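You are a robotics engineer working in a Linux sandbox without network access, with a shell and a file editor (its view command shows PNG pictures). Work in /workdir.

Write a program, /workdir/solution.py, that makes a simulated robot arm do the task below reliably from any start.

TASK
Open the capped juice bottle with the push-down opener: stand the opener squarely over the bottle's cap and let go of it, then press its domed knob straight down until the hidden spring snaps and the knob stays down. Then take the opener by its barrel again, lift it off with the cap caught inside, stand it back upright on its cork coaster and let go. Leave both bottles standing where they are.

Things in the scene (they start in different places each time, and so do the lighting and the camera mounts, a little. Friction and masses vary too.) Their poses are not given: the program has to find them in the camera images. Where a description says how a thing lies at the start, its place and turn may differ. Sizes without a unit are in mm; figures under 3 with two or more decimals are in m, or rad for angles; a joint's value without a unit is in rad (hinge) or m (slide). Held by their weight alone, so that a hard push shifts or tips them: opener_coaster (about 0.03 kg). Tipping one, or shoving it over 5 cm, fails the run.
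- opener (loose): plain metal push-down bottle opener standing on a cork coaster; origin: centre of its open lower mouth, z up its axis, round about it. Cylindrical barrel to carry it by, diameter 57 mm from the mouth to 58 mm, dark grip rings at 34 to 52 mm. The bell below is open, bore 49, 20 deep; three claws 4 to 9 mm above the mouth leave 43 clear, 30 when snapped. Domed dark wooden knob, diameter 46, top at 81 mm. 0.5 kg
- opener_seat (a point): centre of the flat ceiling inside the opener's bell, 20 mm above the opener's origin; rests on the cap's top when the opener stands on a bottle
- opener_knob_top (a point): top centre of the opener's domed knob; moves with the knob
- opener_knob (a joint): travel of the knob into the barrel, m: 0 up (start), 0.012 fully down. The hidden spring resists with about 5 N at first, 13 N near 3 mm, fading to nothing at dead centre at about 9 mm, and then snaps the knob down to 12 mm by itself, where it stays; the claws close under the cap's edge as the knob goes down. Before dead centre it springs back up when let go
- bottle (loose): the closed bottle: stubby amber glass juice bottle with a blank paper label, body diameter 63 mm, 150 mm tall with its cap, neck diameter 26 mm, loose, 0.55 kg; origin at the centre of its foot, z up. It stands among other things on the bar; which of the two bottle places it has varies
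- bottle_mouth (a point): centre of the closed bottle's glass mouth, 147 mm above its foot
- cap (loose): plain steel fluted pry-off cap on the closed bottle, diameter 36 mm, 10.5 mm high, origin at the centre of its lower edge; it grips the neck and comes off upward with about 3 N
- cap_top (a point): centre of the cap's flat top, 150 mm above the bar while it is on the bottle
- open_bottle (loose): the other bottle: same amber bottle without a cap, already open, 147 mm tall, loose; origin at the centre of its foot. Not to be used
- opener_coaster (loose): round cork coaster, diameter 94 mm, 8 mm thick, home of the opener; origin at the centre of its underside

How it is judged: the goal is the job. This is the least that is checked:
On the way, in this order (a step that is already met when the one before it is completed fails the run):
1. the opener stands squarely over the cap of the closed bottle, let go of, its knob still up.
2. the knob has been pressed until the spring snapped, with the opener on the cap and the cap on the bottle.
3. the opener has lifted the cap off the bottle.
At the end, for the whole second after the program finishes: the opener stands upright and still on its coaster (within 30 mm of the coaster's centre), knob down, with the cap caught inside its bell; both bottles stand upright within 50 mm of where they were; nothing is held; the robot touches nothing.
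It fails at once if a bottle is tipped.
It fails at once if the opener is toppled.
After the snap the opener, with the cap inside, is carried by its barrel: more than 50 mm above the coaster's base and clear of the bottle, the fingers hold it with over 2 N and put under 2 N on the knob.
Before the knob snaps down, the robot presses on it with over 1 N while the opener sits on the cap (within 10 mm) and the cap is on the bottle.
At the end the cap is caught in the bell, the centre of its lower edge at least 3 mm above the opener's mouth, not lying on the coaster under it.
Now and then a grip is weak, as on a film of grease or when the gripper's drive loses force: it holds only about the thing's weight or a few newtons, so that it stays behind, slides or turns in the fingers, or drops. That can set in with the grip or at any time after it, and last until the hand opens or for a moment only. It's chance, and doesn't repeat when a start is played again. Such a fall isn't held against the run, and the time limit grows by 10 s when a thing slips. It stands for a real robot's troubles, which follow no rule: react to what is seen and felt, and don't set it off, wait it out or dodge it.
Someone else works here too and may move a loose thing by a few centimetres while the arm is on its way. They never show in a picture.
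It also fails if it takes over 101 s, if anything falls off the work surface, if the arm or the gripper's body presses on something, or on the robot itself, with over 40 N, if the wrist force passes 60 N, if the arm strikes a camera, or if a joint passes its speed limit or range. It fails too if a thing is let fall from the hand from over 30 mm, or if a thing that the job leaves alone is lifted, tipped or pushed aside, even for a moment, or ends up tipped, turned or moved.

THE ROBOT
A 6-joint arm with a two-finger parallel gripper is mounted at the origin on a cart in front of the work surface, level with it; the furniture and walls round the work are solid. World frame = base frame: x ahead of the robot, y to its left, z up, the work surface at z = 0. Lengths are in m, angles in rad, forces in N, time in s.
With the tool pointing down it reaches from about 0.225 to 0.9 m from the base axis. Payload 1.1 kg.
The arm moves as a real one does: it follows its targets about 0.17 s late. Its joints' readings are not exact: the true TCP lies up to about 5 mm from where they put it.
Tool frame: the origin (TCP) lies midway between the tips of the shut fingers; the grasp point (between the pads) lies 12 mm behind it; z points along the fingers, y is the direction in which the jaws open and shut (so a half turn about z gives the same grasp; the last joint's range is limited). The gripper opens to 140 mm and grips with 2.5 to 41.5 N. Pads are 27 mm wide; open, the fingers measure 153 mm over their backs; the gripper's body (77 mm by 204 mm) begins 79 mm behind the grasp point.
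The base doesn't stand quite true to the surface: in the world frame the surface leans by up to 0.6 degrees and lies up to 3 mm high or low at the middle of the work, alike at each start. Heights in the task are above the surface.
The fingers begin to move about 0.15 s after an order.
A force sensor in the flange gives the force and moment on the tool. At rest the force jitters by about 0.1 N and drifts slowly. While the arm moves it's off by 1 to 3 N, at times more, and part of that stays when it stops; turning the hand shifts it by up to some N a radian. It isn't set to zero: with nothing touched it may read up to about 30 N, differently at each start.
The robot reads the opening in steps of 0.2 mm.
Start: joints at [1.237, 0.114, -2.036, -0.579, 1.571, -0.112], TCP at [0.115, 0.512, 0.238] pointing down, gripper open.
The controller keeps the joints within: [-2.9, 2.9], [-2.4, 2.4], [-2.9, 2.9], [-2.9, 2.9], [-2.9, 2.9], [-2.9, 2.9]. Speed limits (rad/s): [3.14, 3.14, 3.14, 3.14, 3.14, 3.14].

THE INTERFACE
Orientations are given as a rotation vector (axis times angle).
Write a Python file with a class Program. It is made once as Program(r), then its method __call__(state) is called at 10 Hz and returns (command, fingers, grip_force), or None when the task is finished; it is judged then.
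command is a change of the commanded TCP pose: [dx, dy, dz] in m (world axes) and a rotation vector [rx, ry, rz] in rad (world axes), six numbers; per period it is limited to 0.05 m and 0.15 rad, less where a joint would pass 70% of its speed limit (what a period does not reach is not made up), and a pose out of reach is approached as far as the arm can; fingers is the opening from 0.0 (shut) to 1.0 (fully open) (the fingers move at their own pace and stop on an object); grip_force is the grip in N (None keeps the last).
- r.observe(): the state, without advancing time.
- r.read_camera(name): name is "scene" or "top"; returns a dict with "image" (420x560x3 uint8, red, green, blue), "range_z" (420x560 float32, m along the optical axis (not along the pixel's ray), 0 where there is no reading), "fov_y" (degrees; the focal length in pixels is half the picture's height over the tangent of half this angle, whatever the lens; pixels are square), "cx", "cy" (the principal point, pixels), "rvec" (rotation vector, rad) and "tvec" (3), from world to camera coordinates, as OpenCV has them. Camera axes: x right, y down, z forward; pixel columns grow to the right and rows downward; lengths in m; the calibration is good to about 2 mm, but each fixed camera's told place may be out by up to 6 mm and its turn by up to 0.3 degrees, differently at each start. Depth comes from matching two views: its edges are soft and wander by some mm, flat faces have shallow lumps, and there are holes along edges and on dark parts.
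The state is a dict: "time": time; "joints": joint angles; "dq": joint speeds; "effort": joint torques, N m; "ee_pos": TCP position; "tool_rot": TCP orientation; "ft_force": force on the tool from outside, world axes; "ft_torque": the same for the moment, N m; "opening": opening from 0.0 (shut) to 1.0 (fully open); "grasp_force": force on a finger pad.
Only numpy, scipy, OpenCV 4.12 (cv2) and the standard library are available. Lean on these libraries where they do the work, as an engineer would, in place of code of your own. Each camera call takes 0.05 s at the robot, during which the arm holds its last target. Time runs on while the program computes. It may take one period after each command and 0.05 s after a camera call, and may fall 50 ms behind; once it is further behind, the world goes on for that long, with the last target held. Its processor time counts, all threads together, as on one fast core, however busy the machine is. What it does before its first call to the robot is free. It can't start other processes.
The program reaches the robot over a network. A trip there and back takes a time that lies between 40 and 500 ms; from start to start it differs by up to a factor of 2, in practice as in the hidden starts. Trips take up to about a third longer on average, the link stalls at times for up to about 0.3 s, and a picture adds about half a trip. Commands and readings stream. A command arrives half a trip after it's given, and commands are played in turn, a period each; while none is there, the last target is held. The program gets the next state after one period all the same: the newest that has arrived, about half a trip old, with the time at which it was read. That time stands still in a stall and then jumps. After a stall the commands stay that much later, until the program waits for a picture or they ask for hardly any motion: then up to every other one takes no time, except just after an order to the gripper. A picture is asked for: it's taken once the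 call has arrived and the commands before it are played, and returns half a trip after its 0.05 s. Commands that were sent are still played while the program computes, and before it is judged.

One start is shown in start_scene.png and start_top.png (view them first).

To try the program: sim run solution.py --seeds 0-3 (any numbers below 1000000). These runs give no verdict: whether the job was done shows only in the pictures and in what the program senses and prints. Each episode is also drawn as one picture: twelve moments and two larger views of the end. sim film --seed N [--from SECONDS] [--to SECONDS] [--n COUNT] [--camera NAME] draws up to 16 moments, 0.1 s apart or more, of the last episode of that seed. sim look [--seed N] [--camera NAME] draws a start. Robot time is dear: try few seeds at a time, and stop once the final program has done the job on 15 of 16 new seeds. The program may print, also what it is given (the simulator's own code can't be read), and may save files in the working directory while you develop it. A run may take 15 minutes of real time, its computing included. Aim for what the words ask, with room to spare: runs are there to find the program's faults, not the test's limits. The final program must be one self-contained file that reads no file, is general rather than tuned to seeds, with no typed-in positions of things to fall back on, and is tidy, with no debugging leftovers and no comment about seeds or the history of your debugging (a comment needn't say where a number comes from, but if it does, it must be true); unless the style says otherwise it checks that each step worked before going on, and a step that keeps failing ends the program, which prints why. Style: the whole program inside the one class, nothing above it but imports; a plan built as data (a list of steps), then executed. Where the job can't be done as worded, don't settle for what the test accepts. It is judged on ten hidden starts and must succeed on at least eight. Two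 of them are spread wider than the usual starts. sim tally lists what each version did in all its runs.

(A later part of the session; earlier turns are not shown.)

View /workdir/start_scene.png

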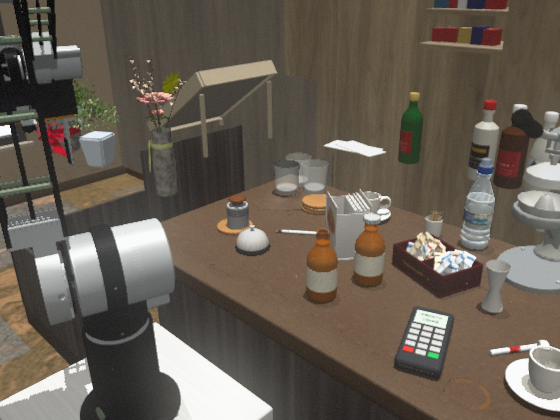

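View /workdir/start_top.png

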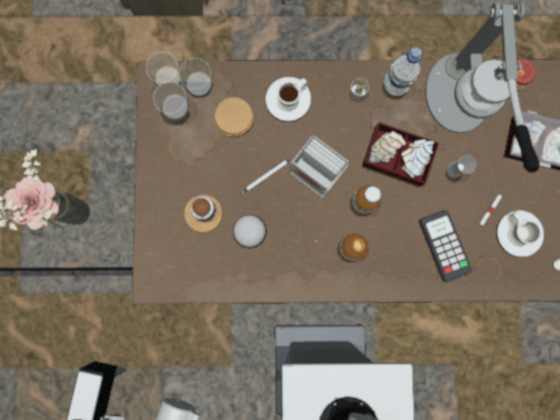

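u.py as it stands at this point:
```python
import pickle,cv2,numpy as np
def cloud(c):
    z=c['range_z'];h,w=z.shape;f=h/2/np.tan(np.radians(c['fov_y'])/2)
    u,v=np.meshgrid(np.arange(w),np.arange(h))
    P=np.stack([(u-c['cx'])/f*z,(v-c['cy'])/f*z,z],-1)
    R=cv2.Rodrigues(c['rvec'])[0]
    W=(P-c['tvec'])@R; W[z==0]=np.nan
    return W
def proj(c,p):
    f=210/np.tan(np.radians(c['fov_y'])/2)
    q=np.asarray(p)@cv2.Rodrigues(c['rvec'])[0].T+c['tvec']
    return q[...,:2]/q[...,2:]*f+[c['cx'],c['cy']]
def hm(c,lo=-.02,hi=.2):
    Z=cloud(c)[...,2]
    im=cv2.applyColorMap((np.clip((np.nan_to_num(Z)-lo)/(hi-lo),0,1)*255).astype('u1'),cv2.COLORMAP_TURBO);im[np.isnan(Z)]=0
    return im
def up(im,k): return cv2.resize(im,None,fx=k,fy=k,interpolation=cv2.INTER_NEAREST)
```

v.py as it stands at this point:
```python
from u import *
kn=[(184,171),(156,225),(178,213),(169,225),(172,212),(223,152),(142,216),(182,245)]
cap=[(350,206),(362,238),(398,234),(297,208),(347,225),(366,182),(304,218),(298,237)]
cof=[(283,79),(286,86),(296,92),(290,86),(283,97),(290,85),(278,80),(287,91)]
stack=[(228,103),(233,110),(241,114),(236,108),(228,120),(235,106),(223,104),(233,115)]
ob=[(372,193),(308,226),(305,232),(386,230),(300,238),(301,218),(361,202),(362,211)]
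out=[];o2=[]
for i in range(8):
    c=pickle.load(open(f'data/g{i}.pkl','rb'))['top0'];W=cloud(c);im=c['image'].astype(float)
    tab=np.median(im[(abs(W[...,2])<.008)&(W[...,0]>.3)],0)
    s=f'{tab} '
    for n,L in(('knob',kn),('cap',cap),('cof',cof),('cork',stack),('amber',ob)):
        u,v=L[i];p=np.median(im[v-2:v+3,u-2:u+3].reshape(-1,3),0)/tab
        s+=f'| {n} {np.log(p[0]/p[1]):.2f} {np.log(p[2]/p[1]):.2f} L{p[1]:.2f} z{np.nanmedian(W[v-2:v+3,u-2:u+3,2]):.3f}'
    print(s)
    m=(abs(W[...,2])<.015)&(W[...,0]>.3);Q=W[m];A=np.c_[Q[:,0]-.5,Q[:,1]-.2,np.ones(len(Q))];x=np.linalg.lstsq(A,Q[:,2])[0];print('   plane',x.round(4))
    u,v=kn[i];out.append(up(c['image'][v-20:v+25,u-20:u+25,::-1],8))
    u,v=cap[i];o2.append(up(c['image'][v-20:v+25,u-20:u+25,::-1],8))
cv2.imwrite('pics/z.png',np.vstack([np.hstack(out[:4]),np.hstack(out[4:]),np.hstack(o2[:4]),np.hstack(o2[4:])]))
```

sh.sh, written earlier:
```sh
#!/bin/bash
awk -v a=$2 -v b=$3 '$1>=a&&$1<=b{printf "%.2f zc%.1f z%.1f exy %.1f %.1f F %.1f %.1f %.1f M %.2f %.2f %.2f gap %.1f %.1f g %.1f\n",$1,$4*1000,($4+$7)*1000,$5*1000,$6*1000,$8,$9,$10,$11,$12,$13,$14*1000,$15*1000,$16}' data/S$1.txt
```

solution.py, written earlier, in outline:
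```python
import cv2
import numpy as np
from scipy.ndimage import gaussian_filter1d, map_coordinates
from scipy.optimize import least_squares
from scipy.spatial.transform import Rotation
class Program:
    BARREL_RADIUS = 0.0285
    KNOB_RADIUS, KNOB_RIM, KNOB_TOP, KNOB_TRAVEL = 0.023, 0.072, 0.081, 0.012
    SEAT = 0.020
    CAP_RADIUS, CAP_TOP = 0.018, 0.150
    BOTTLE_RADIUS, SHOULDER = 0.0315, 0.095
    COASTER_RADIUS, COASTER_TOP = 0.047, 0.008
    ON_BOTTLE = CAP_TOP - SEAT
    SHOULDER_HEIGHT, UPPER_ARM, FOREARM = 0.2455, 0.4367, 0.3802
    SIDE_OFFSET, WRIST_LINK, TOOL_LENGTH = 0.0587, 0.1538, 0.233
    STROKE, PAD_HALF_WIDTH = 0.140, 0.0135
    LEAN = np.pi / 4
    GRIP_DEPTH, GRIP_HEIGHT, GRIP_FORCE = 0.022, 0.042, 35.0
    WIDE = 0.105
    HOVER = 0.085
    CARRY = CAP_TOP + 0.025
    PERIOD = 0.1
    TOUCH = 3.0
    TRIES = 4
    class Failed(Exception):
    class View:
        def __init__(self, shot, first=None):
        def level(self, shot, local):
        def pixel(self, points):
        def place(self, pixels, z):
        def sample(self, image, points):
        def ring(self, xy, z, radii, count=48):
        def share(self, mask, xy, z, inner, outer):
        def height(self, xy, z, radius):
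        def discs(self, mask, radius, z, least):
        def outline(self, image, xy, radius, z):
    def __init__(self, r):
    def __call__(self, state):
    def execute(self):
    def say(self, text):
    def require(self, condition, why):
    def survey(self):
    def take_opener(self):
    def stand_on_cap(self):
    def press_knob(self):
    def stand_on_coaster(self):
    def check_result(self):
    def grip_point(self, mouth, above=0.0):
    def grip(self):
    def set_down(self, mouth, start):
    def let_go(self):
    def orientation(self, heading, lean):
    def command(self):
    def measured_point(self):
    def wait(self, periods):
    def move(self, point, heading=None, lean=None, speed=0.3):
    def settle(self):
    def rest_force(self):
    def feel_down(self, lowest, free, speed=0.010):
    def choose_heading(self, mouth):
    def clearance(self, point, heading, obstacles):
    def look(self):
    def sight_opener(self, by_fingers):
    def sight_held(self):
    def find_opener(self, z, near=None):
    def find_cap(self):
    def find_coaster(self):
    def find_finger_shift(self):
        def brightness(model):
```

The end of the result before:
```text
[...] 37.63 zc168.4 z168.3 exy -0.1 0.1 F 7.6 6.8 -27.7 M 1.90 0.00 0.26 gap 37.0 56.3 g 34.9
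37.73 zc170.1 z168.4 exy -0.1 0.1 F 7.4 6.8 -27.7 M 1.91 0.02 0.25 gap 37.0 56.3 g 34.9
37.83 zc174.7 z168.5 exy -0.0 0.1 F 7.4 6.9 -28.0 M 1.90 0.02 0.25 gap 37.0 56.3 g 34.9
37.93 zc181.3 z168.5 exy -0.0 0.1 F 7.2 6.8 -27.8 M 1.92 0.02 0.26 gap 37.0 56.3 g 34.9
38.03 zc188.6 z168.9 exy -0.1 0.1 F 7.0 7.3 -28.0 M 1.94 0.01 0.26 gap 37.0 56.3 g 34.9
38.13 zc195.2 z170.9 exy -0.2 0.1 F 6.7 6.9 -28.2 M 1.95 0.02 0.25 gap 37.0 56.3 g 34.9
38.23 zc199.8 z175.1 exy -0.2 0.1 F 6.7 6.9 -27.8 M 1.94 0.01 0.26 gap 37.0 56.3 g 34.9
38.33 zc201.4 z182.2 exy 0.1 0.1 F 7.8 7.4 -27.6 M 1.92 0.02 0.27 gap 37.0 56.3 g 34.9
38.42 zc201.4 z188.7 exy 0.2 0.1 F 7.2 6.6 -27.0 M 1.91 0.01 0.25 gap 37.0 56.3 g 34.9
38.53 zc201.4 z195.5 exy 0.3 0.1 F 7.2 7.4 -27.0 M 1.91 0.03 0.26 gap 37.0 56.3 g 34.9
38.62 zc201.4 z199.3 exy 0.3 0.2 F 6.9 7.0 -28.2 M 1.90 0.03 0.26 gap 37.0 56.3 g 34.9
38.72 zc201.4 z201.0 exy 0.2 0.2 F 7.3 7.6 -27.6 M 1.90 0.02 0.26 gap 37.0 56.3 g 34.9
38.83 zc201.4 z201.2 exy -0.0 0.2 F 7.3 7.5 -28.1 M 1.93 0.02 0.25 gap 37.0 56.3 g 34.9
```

```bash
cd /workdir; time sim run dev.py --seeds 1-8 | grep -v -e headings -e "done:" 
```

```text
seed 1: ran (47.39 s, 0.07 s of it while the program computed)
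  peaks (forces smoothed over 0.04 s; joint_speed as a share of its limit): {'wrist_N': 11.01, 'joint_speed': 0.3}
  printed:
    LOG 519968
      4.2 s  opener [0.5898 0.3924 0.008 ] moved [0. 0. 0.] shift [ 7.8 -9.8]
      6.2 s  opener [0.5898 0.3924 0.008 ] moved [-0.  0.  0.] shift [ 7.6 -9.4]
      9.6 s  weight [-0.90206334 -0.79073587  5.54933654]
     12.7 s  held shift [  4.7 -11.1]
     14.4 s  held shift [  4.3 -11.4]
     14.4 s  off [0.36626732 0.34878187]
     18.9 s  touch at -0.7
     20.9 s  opener [0.487  0.0039 0.13  ] moved [-0.2 -0.5  0. ] shift [  4.3 -11.4]
     20.9 s  stands off [-0.19178517 -0.50146969]
     25.1 s  knob at 1.6
     30.4 s  opener [0.4873 0.0034 0.13  ] moved [ 0.3 -0.5  0. ] shift [  4.3 -11.4]
     32.3 s  opener [0.4873 0.0033 0.13  ] moved [ 0. -0.  0.] shift [  4.3 -11.4]
     35.7 s  weight [-0.89036357  0.19720518  6.60920901]
     36.8 s  held shift [  4.5 -11.4]
     40.8 s  held shift [ 7.5 -9.3]
     40.8 s  coaster None [0.59282821 0.3880395 ]
     43.6 s  touch at 1.3
     45.8 s  opener [0.5932 0.3886 0.008 ] moved [0.4 0.6 0. ] shift [ 7.5 -9.3]
     45.8 s  end off [0.39105216 0.56276056]
seed 2: ran (51.34 s, 0.06 s of it while the program computed)
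  peaks (forces smoothed over 0.04 s; joint_speed as a share of its limit): {'wrist_N': 12.67, 'joint_speed': 0.3}
  printed:
    LOG 4da6d5
      3.7 s  opener [0.4787 0.468  0.008 ] moved [-0.2 -0.   0. ] shift [-0.6 -2.9]
      5.7 s  opener [0.4789 0.468  0.008 ] moved [0.2 0.  0. ] shift [-2.7 -2.3]
      9.1 s  weight [0.12049842 0.56239398 5.04242357]
     12.7 s  held shift [-3.9 -4.3]
     14.6 s  held shift [-4.  -4.6]
     14.6 s  off [0.13006562 0.313469  ]
     19.9 s  touch at -0.7
     22.3 s  opener [ 0.4301 -0.0214  0.13  ] moved [ 0.2 -0.5  0. ] shift [-4.  -4.6]
     22.3 s  stands off [ 0.24067507 -0.48338403]
     26.9 s  knob at 1.2
     32.6 s  opener [ 0.43   -0.0217  0.13  ] moved [-0.1 -0.3  0. ] shift [-4.  -4.6]
     34.7 s  opener [ 0.4301 -0.0216  0.13  ] moved [0.2 0.1 0. ] shift [-4.  -4.6]
     38.4 s  weight [-0.97274938 -0.02531703  5.88216603]
     39.5 s  held shift [-3.8 -5. ]
     44.1 s  held shift [-2.3 -1.7]
     44.1 s  coaster None [0.48104653 0.46566245]
     47.4 s  touch at 1.1
     49.7 s  opener [0.4809 0.4668 0.008 ] moved [-0.1  1.1  0. ] shift [-2.3 -1.7]
     49.7 s  end off [-0.09849252  1.12993032]
seed 3: ran (48.11 s, 0.06 s of it while the program computed)
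  peaks (forces smoothed over 0.04 s; joint_speed as a share of its limit): {'wrist_N': 11.1, 'joint_speed': 0.3}
  printed:
    LOG 2c6b42
      4.0 s  opener [0.4678 0.4395 0.008 ] moved [0. 0. 0.] shift [3.  3.8]
      6.1 s  opener [0.4678 0.4394 0.008 ] moved [ 0. -0.  0.] shift [2.8 4.1]
      9.5 s  weight [0.87278174 0.17192892 5.16709739]
     12.2 s  held shift [1.  2.6]
     14.1 s  held shift [0.7 2.4]
     14.1 s  off [0.32986104 0.20777489]
     19.1 s  touch at 0.1
     21.4 s  opener [0.4996 0.1257 0.13  ] moved [ 0.2 -0.3  0. ] shift [0.7 2.4]
     21.4 s  stands off [ 0.22754411 -0.30687816]
     25.9 s  knob at 1.7
     31.2 s  opener [0.4996 0.1254 0.13  ] moved [ 0.1 -0.3  0. ] shift [0.7 2.4]
     33.3 s  opener [0.4996 0.1254 0.13  ] moved [-0.  0.  0.] shift [0.7 2.4]
     36.9 s  weight [-0.04909169  0.34767627  5.92025583]
     38.1 s  held shift [0.7 2.4]
     41.8 s  held shift [4.7 3.6]
     41.8 s  coaster None [0.46388301 0.4415683 ]
     44.2 s  touch at 6.7
     46.4 s  opener [0.4647 0.4426 0.008 ] moved [0.8 1.  0. ] shift [4.7 3.6]
     46.4 s  end off [0.78923901 1.01884703]
seed 4: ran (50.53 s, 0.07 s of it while the program computed)
  peaks (forces smoothed over 0.04 s; joint_speed as a share of its limit): {'wrist_N': 11.08, 'joint_speed': 0.3}
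  printed:
    LOG c501b2
      4.2 s  opener [0.5288 0.4136 0.008 ] moved [-0.   0.1  0. ] shift [ 8.8 -2.2]
      6.3 s  opener [0.5288 0.4135 0.008 ] moved [-0.  -0.1  0. ] shift [ 9.3 -2.2]
      9.8 s  weight [-0.32992227 -0.13871405  5.23136834]
     12.9 s  held shift [ 7.5 -7. ]
     14.7 s  held shift [ 7.  -7.9]
     14.7 s  off [0.49354092 0.91243712]
     15.5 s  held shift [ 7.2 -7.8]
     15.5 s  off [-0.16923751 -0.11731424]
     20.3 s  touch at 0.3
     22.4 s  opener [0.4784 0.0071 0.13  ] moved [-0.7 -0.6  0. ] shift [ 7.2 -7.8]
     22.4 s  stands off [-0.70249984 -0.57288428]
     26.9 s  knob at 1.4
     32.5 s  opener [0.4786 0.0068 0.13  ] moved [ 0.2 -0.4  0. ] shift [ 7.2 -7.8]
     34.5 s  opener [0.4786 0.0068 0.13  ] moved [ 0. -0.  0.] shift [ 7.2 -7.8]
     38.2 s  weight [0.12486313 0.37342054 5.96527558]
     39.4 s  held shift [ 7.8 -7.8]
     43.5 s  held shift [ 9.6 -2.7]
     43.5 s  coaster None [0.52379047 0.40848738]
     46.6 s  touch at 0.8
     48.9 s  opener [0.524  0.4092 0.008 ] moved [0.3 0.7 0. ] shift [ 9.6 -2.7]
     48.9 s  end off [0.25546262 0.73023089]
seed 5: ran (50.73 s)
  peaks (forces smoothed over 0.04 s; joint_speed as a share of its limit): {'wrist_N': 11.61, 'joint_speed': 0.3}
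  printed:
    LOG 40b163
      4.1 s  opener [0.4303 0.4052 0.008 ] moved [0. 0. 0.] shift [ 1.7 -1.5]
      6.3 s  opener [0.4302 0.4052 0.008 ] moved [-0. -0.  0.] shift [ 3.  -1.9]
      9.9 s  weight [-0.86868628 -0.54591165  4.72115234]
     12.6 s  held shift [ 1.4 -3.4]
     14.4 s  held shift [ 1.5 -3.5]
     14.4 s  off [-0.10599685  0.1631681 ]
     19.9 s  touch at -0.1
     22.3 s  opener [0.4415 0.1223 0.13  ] moved [ 0.3 -0.4  0. ] shift [ 1.5 -3.5]
     22.3 s  stands off [ 0.3474085  -0.44576691]
     27.0 s  knob at 1.4
     32.5 s  opener [0.4413 0.122  0.13  ] moved [-0.2 -0.3  0. ] shift [ 1.5 -3.5]
     34.6 s  opener [0.4413 0.1219 0.13  ] moved [-0. -0.  0.] shift [ 1.5 -3.5]
     38.4 s  weight [0.69655857 0.42021261 5.06743929]
     39.7 s  held shift [ 1.6 -3.2]
     43.3 s  held shift [ 3.2 -2.2]
     43.3 s  coaster [0.42784186 0.40274297] [0.42795    0.40270579]
     46.7 s  touch at 0.5
     49.0 s  opener [0.4282 0.4032 0.008 ] moved [0.3 0.5 0. ] shift [ 3.2 -2.2]
     49.0 s  end off [0.28821259 0.49496919]
seed 6: ran (55.43 s, 0.05 s of it while the program computed)
  peaks (forces smoothed over 0.04 s; joint_speed as a share of its limit): {'wrist_N': 10.88, 'joint_speed': 0.29}
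  printed:
    LOG a8af3b
      4.7 s  opener [0.642  0.3038 0.008 ] moved [-0.  0.  0.] shift [ 2.5 -1.5]
      6.8 s  opener [0.6421 0.3038 0.008 ] moved [ 0.1 -0.   0. ] shift [ 2.5 -0.5]
     10.4 s  weight [-0.469499   -0.57190094  5.3356796 ]
     13.4 s  held shift [-0.8 -1.3]
     14.6 s  held shift [-0.4 -0.6]
     17.1 s  held shift [-1.3 -1.3]
     17.1 s  off [0.90491445 0.65788103]
     18.3 s  held shift [-1.1 -1.1]
     18.3 s  off [-0.18738659 -0.22082045]
     23.8 s  touch at -0.5
     26.1 s  opener [ 0.5628 -0.0425  0.13  ] moved [ 0.  -0.3  0. ] shift [-1.1 -1.1]
     26.1 s  stands off [ 0.0094525  -0.30996091]
     30.8 s  knob at 1.9
     36.7 s  opener [ 0.5634 -0.0427  0.13  ] moved [ 0.6 -0.2  0. ] shift [-1.1 -1.1]
     38.8 s  opener [ 0.5634 -0.0427  0.13  ] moved [ 0. -0.  0.] shift [-1.1 -1.1]
     42.5 s  weight [-0.11715845 -0.01921955  6.19293973]
     43.8 s  held shift [-1.5 -1.7]
     47.8 s  held shift [ 2.2 -1.2]
     47.8 s  coaster None [0.6359536  0.30752943]
     51.4 s  touch at 1.2
     53.7 s  opener [0.6359 0.3078 0.008 ] moved [-0.1  0.2  0. ] shift [ 2.2 -1.2]
     53.7 s  end off [-0.09866222  0.23457808]
seed 7: ran (51.24 s, 0.07 s of it while the program computed)
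  peaks (forces smoothed over 0.04 s; joint_speed as a share of its limit): {'wrist_N': 10.87, 'joint_speed': 0.3}
  printed:
    LOG a314eb
      3.8 s  opener [0.4892 0.4692 0.008 ] moved [-0.  0.  0.] shift [ 2.  -0.9]
      6.0 s  opener [0.4892 0.4692 0.008 ] moved [0. 0. 0.] shift [ 2.  -0.9]
      9.6 s  weight [-0.04131926 -0.19126183  6.16481198]
     12.9 s  held shift [-1.1 -2.8]
     14.7 s  held shift [-1.3 -3.7]
     14.7 s  off [0.20464621 0.91482872]
     15.7 s  held shift [-1.3 -3.5]
     15.7 s  off [ 0.06036394 -0.28611062]
     20.7 s  touch at -0.4
     23.0 s  opener [0.4738 0.0898 0.13  ] moved [ 0.  -0.4  0. ] shift [-1.3 -3.5]
     23.0 s  stands off [ 0.00425623 -0.37386328]
     27.6 s  knob at 1.4
     33.2 s  opener [0.4742 0.0895 0.13  ] moved [ 0.4 -0.3  0. ] shift [-1.3 -3.5]
     35.4 s  opener [0.4742 0.0895 0.13  ] moved [0. 0. 0.] shift [-1.3 -3.5]
     39.0 s  weight [-0.01811643 -0.7385721   5.52708295]
     40.2 s  held shift [-1.1 -4.6]
     44.2 s  held shift [ 2.9 -1. ]
     44.2 s  coaster None [0.49293319 0.46963774]
     47.3 s  touch at 2.3
     49.5 s  opener [0.4936 0.4702 0.008 ] moved [0.6 0.6 0. ] shift [ 2.9 -1. ]
     49.5 s  end off [0.64273586 0.56791834]
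seed 8: ran (48.39 s)
  peaks (forces smoothed over 0.04 s; joint_speed as a share of its limit): {'wrist_N': 11.1, 'joint_speed': 0.3}
  printed:
    LOG 28881a
     -1007. -1008. -1009.    30.]
      4.1 s  opener [0.3631 0.3153 0.008 ] moved [0.1 0.  0. ] shift [2.3 0.9]
      6.0 s  opener [0.363  0.3153 0.008 ] moved [-0. -0.  0.] shift [3.  0.1]
      9.4 s  weight [0.02175131 0.09413458 5.15723191]
     12.4 s  held shift [ 1.2 -1.2]
     14.2 s  held shift [ 0.9 -1.2]
     14.2 s  off [0.29765141 0.03067151]
     19.0 s  touch at 0.8
     21.3 s  opener [ 0.4748 -0.0365  0.13  ] moved [-0.1 -0.6  0. ] shift [ 0.9 -1.2]
     21.3 s  stands off [-0.10657821 -0.61433943]
     25.6 s  knob at 1.2
     31.2 s  opener [ 0.4747 -0.0364  0.13  ] moved [-0.1  0.1  0. ] shift [ 0.9 -1.2]
     33.2 s  opener [ 0.4748 -0.0366  0.13  ] moved [ 0.  -0.2  0. ] shift [ 0.9 -1.2]
     36.6 s  weight [0.18932926 1.26857206 6.19173525]
     37.7 s  held shift [ 1.  -0.8]
     -1007. -1008. -1009.    30.]
     41.5 s  held shift [ 3.6 -0. ]
     41.5 s  coaster None [0.36089086 0.31726605]
     44.6 s  touch at -0.3
     46.8 s  opener [0.3613 0.3178 0.008 ] moved [0.4 0.5 0. ] shift [ 3.6 -0. ]
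     46.8 s  end off [0.39668391 0.54248587]
seed 1 drawn, picture: /workdir/pics/film_19_1.png
seed 2 drawn, picture: /workdir/pics/film_19_2.png
seed 3 drawn, picture: /workdir/pics/film_19_3.png
seed 4 drawn, picture: /workdir/pics/film_19_4.png
seed 5 drawn, picture: /workdir/pics/film_19_5.png
seed 6 drawn, picture: /workdir/pics/film_19_6.png
seed 7 drawn, picture: /workdir/pics/film_19_7.png
seed 8 drawn, picture: /workdir/pics/film_19_8.png
8 run

real	1m49.213s
user	0m0.028s
sys	0m0.000s
```

```bash
cd /workdir; ./sh.sh 2c6b42 35 45.2 | awk 'NR%2==0'; cat > v.py <<'E'
from u import *
from scipy.spatial.transform import Rotation as Rot
log,P=pickle.load(open('data/La8af3b.pkl','rb'))
out=[]
for i in (3,4,5,7,10,11):
    st,n,c,pt,h,l,sn=P[i];u,v=proj(c,pt).astype(int);out.append(up(c['image'][v-45:v+45,u-45:u+45,::-1],6))
cv2.imwrite('pics/z.png',np.vstack([np.hstack(out[:3]),np.hstack(out[3:])]))
log,P=pickle.load(open('data/L2c6b42.pkl','rb'))
for st,tcp,gap in log[::5]:
    R=Rot.from_rotvec(st['tool_rot']);print(round(st['time'],1),R.inv().apply(st['ft_torque']).round(2),st['ft_force'][2].round(1),round(st['grasp_force'],1),end=' | ')
E
python3 v.py
```

View /workdir/pics/z.png

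```text
35.16 zc156.4 z156.6 exy 0.1 0.2 F 6.1 -0.9 1.5 M 0.42 0.18 0.09 gap 37.0 56.5 g 34.9
35.35 zc156.4 z156.6 exy 0.1 0.2 F 6.4 -1.1 1.8 M 0.42 0.18 0.08 gap 37.0 56.5 g 34.9
35.55 zc158.7 z156.6 exy 0.1 0.2 F 6.1 -1.0 1.7 M 0.43 0.19 0.09 gap 37.0 56.5 g 34.9
35.76 zc163.8 z156.7 exy 0.1 0.2 F 6.3 -1.0 1.6 M 0.42 0.18 0.08 gap 37.0 56.5 g 34.9
35.96 zc167.8 z156.7 exy -0.9 -0.0 F 6.5 -1.2 -3.2 M 0.98 0.40 0.10 gap 37.0 56.5 g 34.9
36.16 zc168.4 z161.1 exy -1.5 -0.2 F 6.6 -0.9 -4.5 M 1.16 0.43 0.15 gap 37.0 56.5 g 34.9
36.36 zc168.4 z166.8 exy -0.4 0.1 F 6.4 -1.4 -4.1 M 1.01 0.45 0.08 gap 37.0 56.5 g 34.9
36.57 zc168.4 z168.2 exy -0.1 0.1 F 6.3 -1.3 -4.0 M 1.02 0.45 0.08 gap 37.0 56.5 g 34.9
36.76 zc168.4 z168.3 exy -0.0 0.1 F 6.4 -1.5 -4.3 M 1.02 0.45 0.09 gap 37.0 56.5 g 34.9
36.97 zc174.7 z168.6 exy 0.0 0.2 F 6.5 -1.5 -4.2 M 1.03 0.46 0.09 gap 37.0 56.5 g 34.9
37.17 zc188.6 z168.7 exy 0.0 0.1 F 6.7 -1.4 -4.6 M 1.03 0.45 0.09 gap 37.0 56.5 g 34.9
37.37 zc199.8 z173.8 exy -0.1 0.1 F 7.3 -1.8 -3.7 M 1.05 0.47 0.09 gap 37.0 56.5 g 34.9
37.57 zc201.4 z187.0 exy 0.2 0.2 F 6.3 -1.6 -4.2 M 1.02 0.45 0.09 gap 37.0 56.5 g 34.9
37.74 zc201.4 z197.6 exy 0.3 0.3 F 7.0 -1.9 -3.9 M 1.00 0.44 0.09 gap 37.0 56.5 g 34.9
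37.96 zc201.4 z201.2 exy 0.1 0.2 F 6.5 -1.5 -4.6 M 1.02 0.46 0.08 gap 37.0 56.5 g 34.9
38.44 zc201.4 z201.5 exy 0.9 -10.7 F 6.3 -1.7 -4.3 M 1.02 0.46 0.09 gap 37.0 56.5 g 34.9
38.65 zc201.4 z201.6 exy 3.5 -41.6 F 6.4 -2.1 -4.2 M 1.00 0.45 0.08 gap 37.0 56.5 g 34.9
38.85 zc201.4 z202.2 exy 6.6 -78.6 F 6.7 -3.0 -4.0 M 0.95 0.46 0.08 gap 37.0 56.5 g 34.9
39.05 zc201.4 z201.8 exy 9.3 -106.5 F 7.0 -2.5 -3.5 M 0.94 0.53 0.07 gap 37.0 56.5 g 34.9
39.26 zc201.4 z201.8 exy 10.8 -119.5 F 8.7 -1.7 -3.4 M 0.88 0.62 0.08 gap 37.0 56.5 g 34.9
39.44 zc201.4 z201.8 exy 11.5 -123.2 F 7.7 -3.4 -4.1 M 0.82 0.73 0.06 gap 37.0 56.5 g 34.9
39.66 zc201.4 z201.7 exy 9.5 -100.0 F 6.3 -0.9 -5.0 M 0.73 0.84 0.07 gap 37.0 56.5 g 34.9
39.85 zc201.4 z201.4 exy 6.6 -69.9 F 4.7 -1.8 -6.0 M 0.67 0.92 0.07 gap 37.0 56.5 g 34.9
40.03 zc196.2 z201.3 exy 3.1 -33.6 F 6.2 -1.9 -2.7 M 0.60 0.97 0.09 gap 37.0 56.5 g 34.9
40.26 zc159.2 z201.4 exy 0.6 -6.2 F 6.8 -0.2 -3.8 M 0.54 1.01 0.09 gap 37.0 56.5 g 34.9
40.44 zc106.7 z197.9 exy 0.7 -0.3 F 7.2 -1.8 -3.2 M 0.45 0.95 0.03 gap 37.0 56.5 g 34.9
40.66 zc69.7 z164.4 exy 1.5 1.1 F 7.2 -1.8 -2.3 M 0.45 0.95 0.04 gap 37.0 56.5 g 34.9
40.85 zc64.4 z115.7 exy 1.2 0.8 F 6.9 0.5 -2.3 M 0.48 1.03 0.04 gap 37.0 56.5 g 34.9
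41.05 zc64.4 z74.9 exy -0.0 -0.8 F 6.5 -2.3 -2.4 M 0.33 0.74 0.01 gap 37.0 56.3 g 35.0
41.24 zc64.4 z65.3 exy 0.1 -0.2 F 7.2 -1.6 -3.7 M 0.49 1.01 0.05 gap 37.0 56.1 g 35.0
41.44 zc64.4 z66.0 exy 0.5 0.6 F 7.1 -1.8 -4.1 M 0.48 0.99 0.04 gap 37.0 56.1 g 35.0
41.65 zc64.4 z65.2 exy 0.3 0.5 F 7.1 -1.2 -4.1 M 0.47 1.00 0.04 gap 37.0 56.1 g 35.0
42.16 zc58.2 z64.8 exy -1.2 0.0 F 6.9 -1.5 -3.7 M 0.47 1.00 0.04 gap 37.0 56.1 g 35.0
42.34 zc48.2 z64.5 exy -3.4 -0.6 F 6.8 -1.4 -3.7 M 0.46 0.99 0.05 gap 37.0 56.1 g 35.0
42.54 zc46.4 z59.0 exy -3.5 -0.4 F 6.9 -1.8 -2.9 M 0.46 0.98 0.04 gap 37.0 56.1 g 35.0
42.75 zc46.4 z49.5 exy -1.5 0.2 F 6.9 -1.6 -4.0 M 0.49 1.02 0.05 gap 37.0 56.1 g 35.0
42.95 zc46.4 z46.6 exy -0.2 0.2 F 6.8 -1.4 -4.1 M 0.47 1.00 0.04 gap 37.0 56.1 g 35.0
43.16 zc46.4 z46.8 exy 0.1 0.3 F 6.8 -1.6 -3.7 M 0.48 0.98 0.03 gap 37.0 56.1 g 35.0
43.36 zc44.4 z46.8 exy 0.1 0.2 F 6.8 -1.9 -3.7 M 0.47 1.00 0.04 gap 37.0 56.1 g 35.0
43.52 zc42.6 z46.6 exy 0.1 0.2 F 6.9 -1.6 -3.7 M 0.48 0.99 0.04 gap 37.0 56.1 g 35.0
43.75 zc40.9 z44.9 exy 0.1 0.2 F 6.8 -1.5 -3.7 M 0.48 1.00 0.04 gap 37.0 56.1 g 35.0
43.96 zc38.9 z42.9 exy 0.1 0.2 F 6.8 -1.6 -3.8 M 0.48 0.99 0.03 gap 37.0 56.1 g 35.0
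44.14 zc37.5 z41.5 exy 0.1 0.2 F 6.8 -1.3 -3.7 M 0.47 0.99 0.04 gap 37.0 56.1 g 35.0
44.36 zc41.1 z41.1 exy 0.9 0.8 F 6.5 -2.0 2.1 M 0.17 0.44 -0.07 gap 37.0 56.1 g 35.0
44.55 zc41.1 z41.0 exy 1.4 1.1 F 5.0 -3.0 6.7 M -0.14 -0.03 -0.19 gap 105.0 56.1 g 35.0
44.75 zc41.1 z41.1 exy 1.1 1.2 F 7.9 -1.2 1.6 M 0.40 0.21 0.14 gap 105.0 56.1 g 35.0
44.95 zc41.1 z40.7 exy 0.1 0.1 F 6.6 -1.8 1.1 M 0.19 0.42 0.04 gap 105.0 85.1 g 0.0
45.15 zc51.1 z41.1 exy 0.1 0.1 F 6.7 -1.6 0.7 M 0.18 0.42 0.04 gap 105.0 104.7 g 0.0
0.0 [-0.09  0.02  0.05] 0.7 0.0 | 0.8 [-0.07  0.01  0.05] -0.1 0.0 | 1.3 [-0.07 -0.    0.04] 1.0 0.0 | 1.8 [-0.07 -0.09  0.03] 1.9 0.0 | 2.2 [-0.06 -0.19  0.02] 1.5 0.0 | 2.8 [-0.03 -0.31 -0.  ] 0.4 0.0 | 3.3 [ 0.   -0.41 -0.03] 0.8 0.0 | 3.8 [ 0.03 -0.46 -0.03] 1.3 0.0 | 4.5 [ 0.01 -0.46 -0.04] 1.1 0.0 | 5.0 [ 0.03 -0.45 -0.04] 1.0 0.0 | 5.6 [ 0.01 -0.46 -0.03] 0.6 0.0 | 6.1 [ 0.02 -0.47 -0.04] 1.3 0.0 | 6.8 [ 0.02 -0.46 -0.04] 1.3 0.0 | 7.3 [ 0.03 -0.45 -0.05] 1.2 0.0 | 7.8 [ 0.06 -0.46  0.02] 1.5 35.0 | 8.3 [ 0.04 -0.39  0.04] 0.8 35.0 | 8.8 [ 0.01 -1.11 -0.04] -4.3 34.9 | 9.3 [ 0.02 -1.09 -0.02] -4.1 34.9 | 9.8 [ 0.03 -1.12 -0.04] -4.5 34.9 | 10.3 [ 0.04 -1.07 -0.03] -4.4 34.9 | 10.8 [ 0.11 -1.11 -0.05] -4.2 34.9 | 11.3 [ 0.05 -1.1  -0.05] -3.2 34.9 | 11.8 [ 0.03 -1.02 -0.06] -5.2 34.9 | 12.7 [ 0.06 -1.1  -0.06] -4.0 34.9 | 13.2 [ 0.07 -1.11 -0.06] -4.1 34.9 | 13.7 [ 0.07 -1.07 -0.06] -3.8 34.9 | 14.4 [ 0.07 -1.1  -0.06] -3.9 34.9 | 14.9 [ 0.07 -1.11 -0.06] -3.8 34.9 | 15.5 [ 0.07 -1.09 -0.05] -3.8 34.9 | 15.9 [ 0.07 -1.08 -0.06] -3.6 34.9 | 16.4 [ 0.06 -1.08 -0.06] -3.3 34.9 | 16.9 [ 0.07 -1.08 -0.06] -3.3 34.9 | 17.5 [ 0.07 -1.1  -0.06] -3.6 34.9 | 18.0 [ 0.08 -1.09 -0.05] -3.3 34.9 | 18.4 [ 0.07 -1.09 -0.06] -3.6 34.9 | 18.9 [ 0.06 -1.1  -0.05] -3.6 34.9 | 19.5 [-0.46  0.52 -0.16] 10.1 34.9 | 20.0 [ 0.07 -0.45 -0.06] 1.4 0.0 | 20.4 [ 0.08 -0.49 -0.05] 0.4 0.0 | 21.0 [ 0.07 -0.46 -0.06] 1.1 0.0 | 21.4 [ 0.07 -0.47 -0.06] 0.8 0.0 | 22.2 [ 0.06 -0.45 -0.06] 0.7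 0.0 | 22.8 [ 0.07 -0.2  -0.06] 0.9 0.0 | 23.2 [ 0.06  0.08 -0.05] 0.3 0.0 | 23.8 [ 0.05  0.09 -0.04] 0.5 0.0 | 24.3 [ 0.04  0.1  -0.05] 0.7 0.0 | 24.7 [ 0.07  0.09 -0.05] 0.7 0.0 | 25.3 [ 0.06  0.09 -0.04] 0.5 0.0 | 25.8 [ 0.05  0.1  -0.04] 1.7 0.5 | 26.3 [-0.37 -0.01 -0.05] 9.3 4.3 | 26.8 [-0.45 -0.02 -0.05] 11.3 5.4 | 27.3 [ 0.05  0.08 -0.05] -0.5 0.0 | 27.8 [ 0.06  0.08 -0.05] 0.0 0.0 | 28.2 [ 0.08  0.09 -0.05] -0.5 0.0 | 28.8 [ 0.06  0.08 -0.05] 0.1 0.0 | 29.3 [ 0.06  0.08 -0.05] -0.0 0.0 | 29.8 [ 0.05  0.09 -0.05] -0.5 0.0 | 30.2 [ 0.06 -0.15 -0.05] 1.0 0.0 | 30.8 [ 0.06 -0.43 -0.05] 1.2 0.0 | 31.2 [ 0.06 -0.46 -0.06] 1.0 0.0 | 32.1 [ 0.07 -0.45 -0.06] 1.1 0.0 | 32.5 [ 0.07 -0.45 -0.06] 0.6 0.0 | 33.1 [ 0.08 -0.47 -0.06] 1.4 0.0 | 33.9 [ 0.06 -0.46 -0.06] 1.0 0.0 | 34.4 [ 0.07 -0.46 -0.06] 1.2 0.0 | 34.9 [ 0.06 -0.47 -0.06] 1.5 34.9 | 35.4 [ 0.06 -0.46 -0.05] 1.8 34.9 | 35.9 [ 0.25 -0.61 -0.04] -0.1 34.9 | 36.4 [ 0.06 -1.1  -0.05] -4.1 34.9 | 36.9 [ 0.08 -1.11 -0.06] -4.4 34.9 | 37.4 [ 0.06 -1.15 -0.07] -3.7 34.9 | 37.9 [ 0.07 -1.09 -0.06] -4.1 34.9 | 38.6 [ 0.06 -1.1  -0.06] -4.2 34.9 | 39.1 [ 0.04 -1.07 -0.06] -3.3 34.9 | 39.7 [ 0.05 -1.11 -0.05] -5.0 34.9 | 40.1 [ 0.09 -1.15 -0.04] -4.4 34.9 | 40.7 [ 0.01 -1.05 -0.04] -2.3 34.9 | 41.1 [-0.05 -1.44 -0.05] -5.8 35.0 | 41.6 [ 0.01 -1.1  -0.04] -4.1 35.0 | 42.5 [ 0.   -1.09 -0.04] -4.1 35.0 | 43.0 [ 0.01 -1.11 -0.04] -4.1 35.0 | 43.5 [ 0.02 -1.09 -0.05] -3.9 35.0 | 44.0 [ 0.01 -1.1  -0.03] -3.8 35.0 | 44.4 [-0.13 -0.19  0.04] 4.4 35.0 | 45.0 [ 0.02 -0.46 -0.04] 1.1 0.0 | 45.5 [ 0.02 -0.49 -0.03] 1.1 0.0 | 45.9 [ 0.01 -0.46 -0.04] 1.2 0.0 | 46.4 [ 0.03 -0.48 -0.03] 0.5 0.0 |
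```

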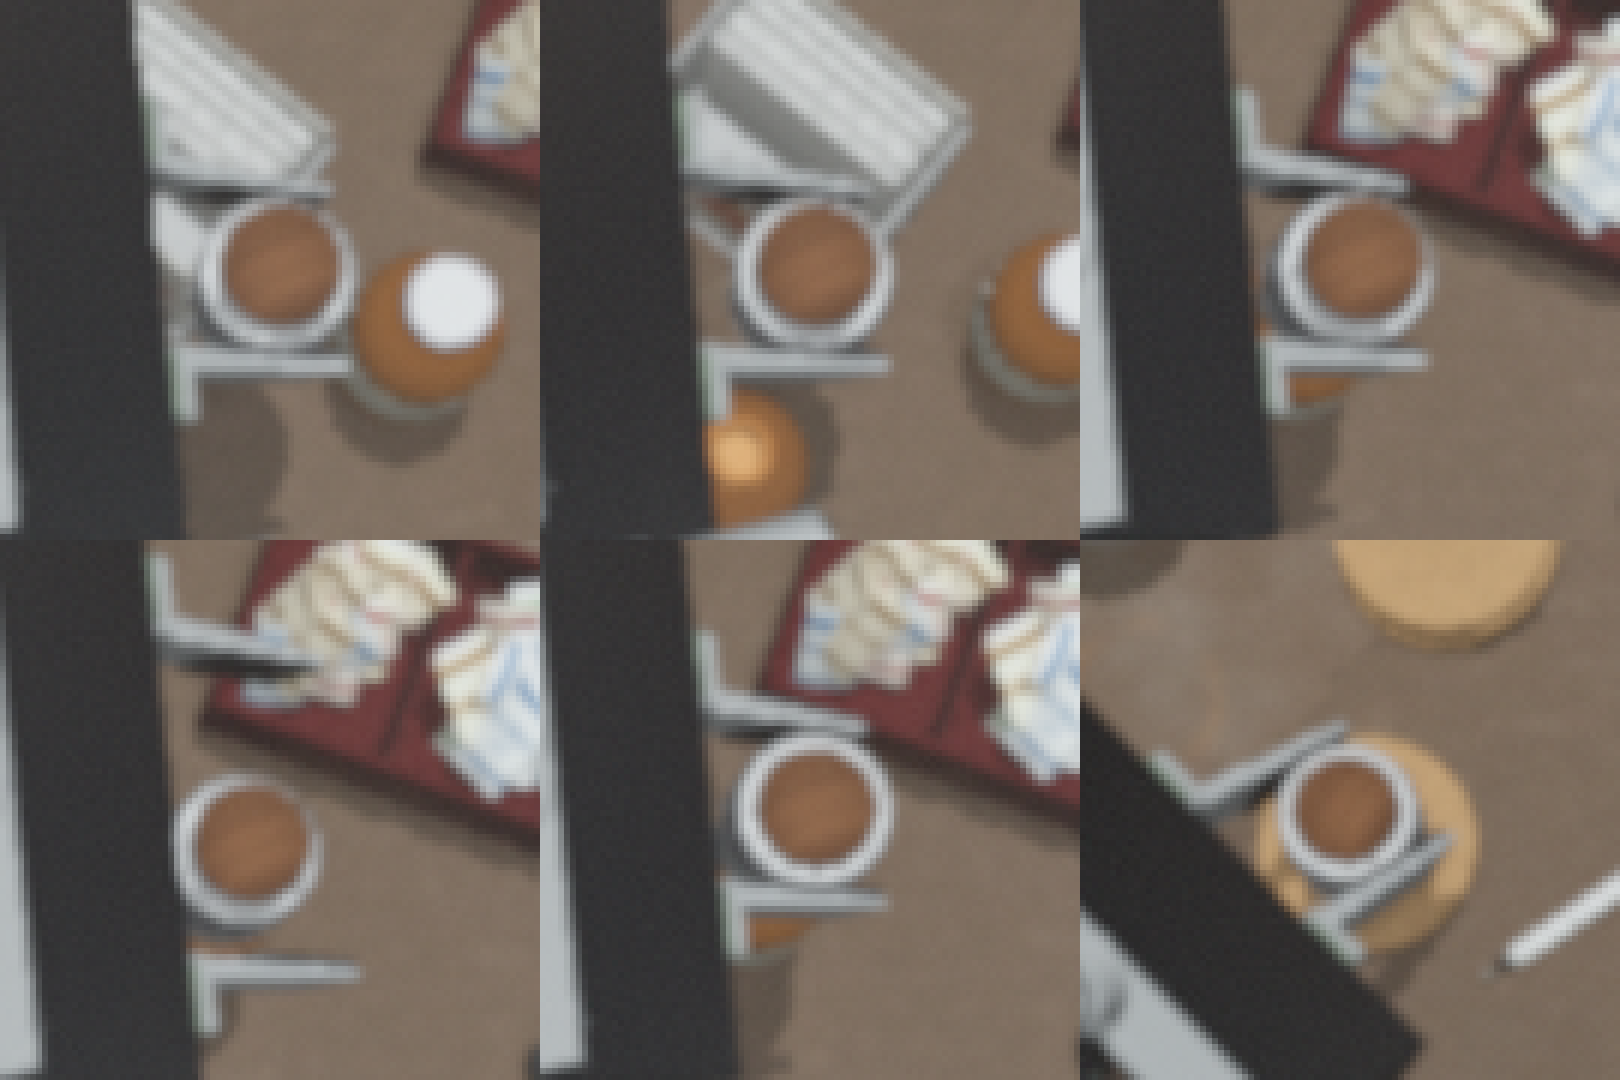

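```bash
cd /workdir; cat > v.py <<'E'
from u import *
import glob
from solution import Program
V=Program.View
for f in sorted(glob.glob('data/L*.pkl')):
    log,P=pickle.load(open(f,'rb'));p=Program.__new__(Program);v0=V(P[0][2]);s=''
    for i,(st,n,c,pt,h,l,sn) in enumerate(P):
        p.view=v=V(c,v0);p.snapped=sn
        held=st['grasp_force']>10
        if i==0: o=p.find_opener(.008);cap=p.find_cap();z=.008
        else:
            z=pt[2]-.042 if held else (.13 if pt[1]<.2 else .008)
            o=p.find_opener(z,pt[:2])
        rim=z+.072-.012*sn
        s+=f"{'H' if held else ''}{(v.height(o[:2],rim,.012)-rim)*1000:.1f}/{v.share(v.steel,o[:2],rim,.023,.0285):.2f} "
        if i in(0,3,4) and (i<4 or 'a8af' in f): s+=f"[am {v.share(v.amber,cap,.148,.021,.0315):.2f} h{v.height(cap,.148,.01):.3f} {len(v.discs(v.steel,.018,.148,.5))} {p.find_cap() is not None}] "
    print(f,s)
E
python3 v.py
```

```text
data/L28881a.pkl 9.8/0.83 [am 0.38 h0.145 23 True] 9.5/0.88 9.7/0.85 H8.2/0.88 [am 0.38 h0.148 23 True] H6.8/0.80 6.6/0.74 7.6/0.93 5.8/0.98 H8.1/0.98 H10.3/0.98 6.2/0.95 
data/L2c6b42.pkl 7.0/0.63 [am 0.43 h0.151 25 True] 8.2/0.63 4.6/0.63 H10.0/0.99 [am 0.42 h0.149 25 True] H8.8/0.96 5.6/0.93 8.5/0.98 5.0/0.99 H5.6/0.99 H-0.5/0.94 7.5/0.86 
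data/L40b163.pkl 11.3/0.66 [am 0.39 h0.146 25 True] 12.0/0.68 12.7/0.66 H8.9/0.99 [am 0.38 h0.146 25 True] H6.9/0.98 5.5/0.96 5.3/0.99 4.8/0.99 H5.2/1.00 H10.3/0.94 6.8/0.89 
data/L4da6d5.pkl 7.2/0.66 [am 0.44 h0.145 23 True] 9.0/0.57 6.2/0.65 H6.6/0.89 [am 0.49 h0.147 18 True] H5.9/0.79 6.1/0.76 7.8/0.91 3.9/0.98 H5.4/0.99 H5.3/0.96 6.3/0.80 
data/L519968.pkl 8.4/0.57 [am 0.43 h0.149 21 True] 8.2/0.57 8.1/0.57 H6.0/0.96 [am 0.42 h0.147 19 True] H6.4/0.95 5.7/0.89 1.9/0.98 5.0/0.98 H4.6/1.00 H2.9/0.92 6.8/0.85 
data/La314eb.pkl 8.5/0.57 [am 0.44 h0.150 24 True] 7.2/0.58 10.0/0.57 H9.6/0.98 [am 0.45 h0.147 25 True] H6.5/0.95 H7.7/0.95 5.6/0.93 5.7/0.98 6.7/0.98 H3.1/0.98 H7.5/0.91 9.4/0.85 
data/La8af3b.pkl 5.6/0.59 [am 0.30 h0.148 25 True] 2.2/0.61 6.0/0.60 H9.6/0.90 [am 0.17 h0.146 25 False] H8.5/0.96 [am 0.26 h0.148 25 True] H8.1/0.76 H9.0/0.78 7.6/0.71 6.8/0.98 4.9/0.97 H9.3/0.99 H3.9/0.92 5.8/0.85 
data/La90835.pkl 10.3/0.59 [am 0.40 h0.147 19 True] 10.1/0.68 7.0/0.61 H6.6/0.76 [am 0.37 h0.147 19 True] H5.3/0.72 5.4/0.61 4.3/0.92 4.1/0.96 H2.8/0.96 H11.4/0.94 7.2/0.91 
data/Lc501b2.pkl 6.2/0.66 [am 0.42 h0.152 25 True] 6.1/0.70 4.4/0.66 H5.1/0.96 [am 0.41 h0.148 25 True] H4.6/0.89 H5.4/0.89 5.7/0.87 6.6/0.97 6.6/0.98 H5.0/0.98 H5.7/0.94 7.5/0.88
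```

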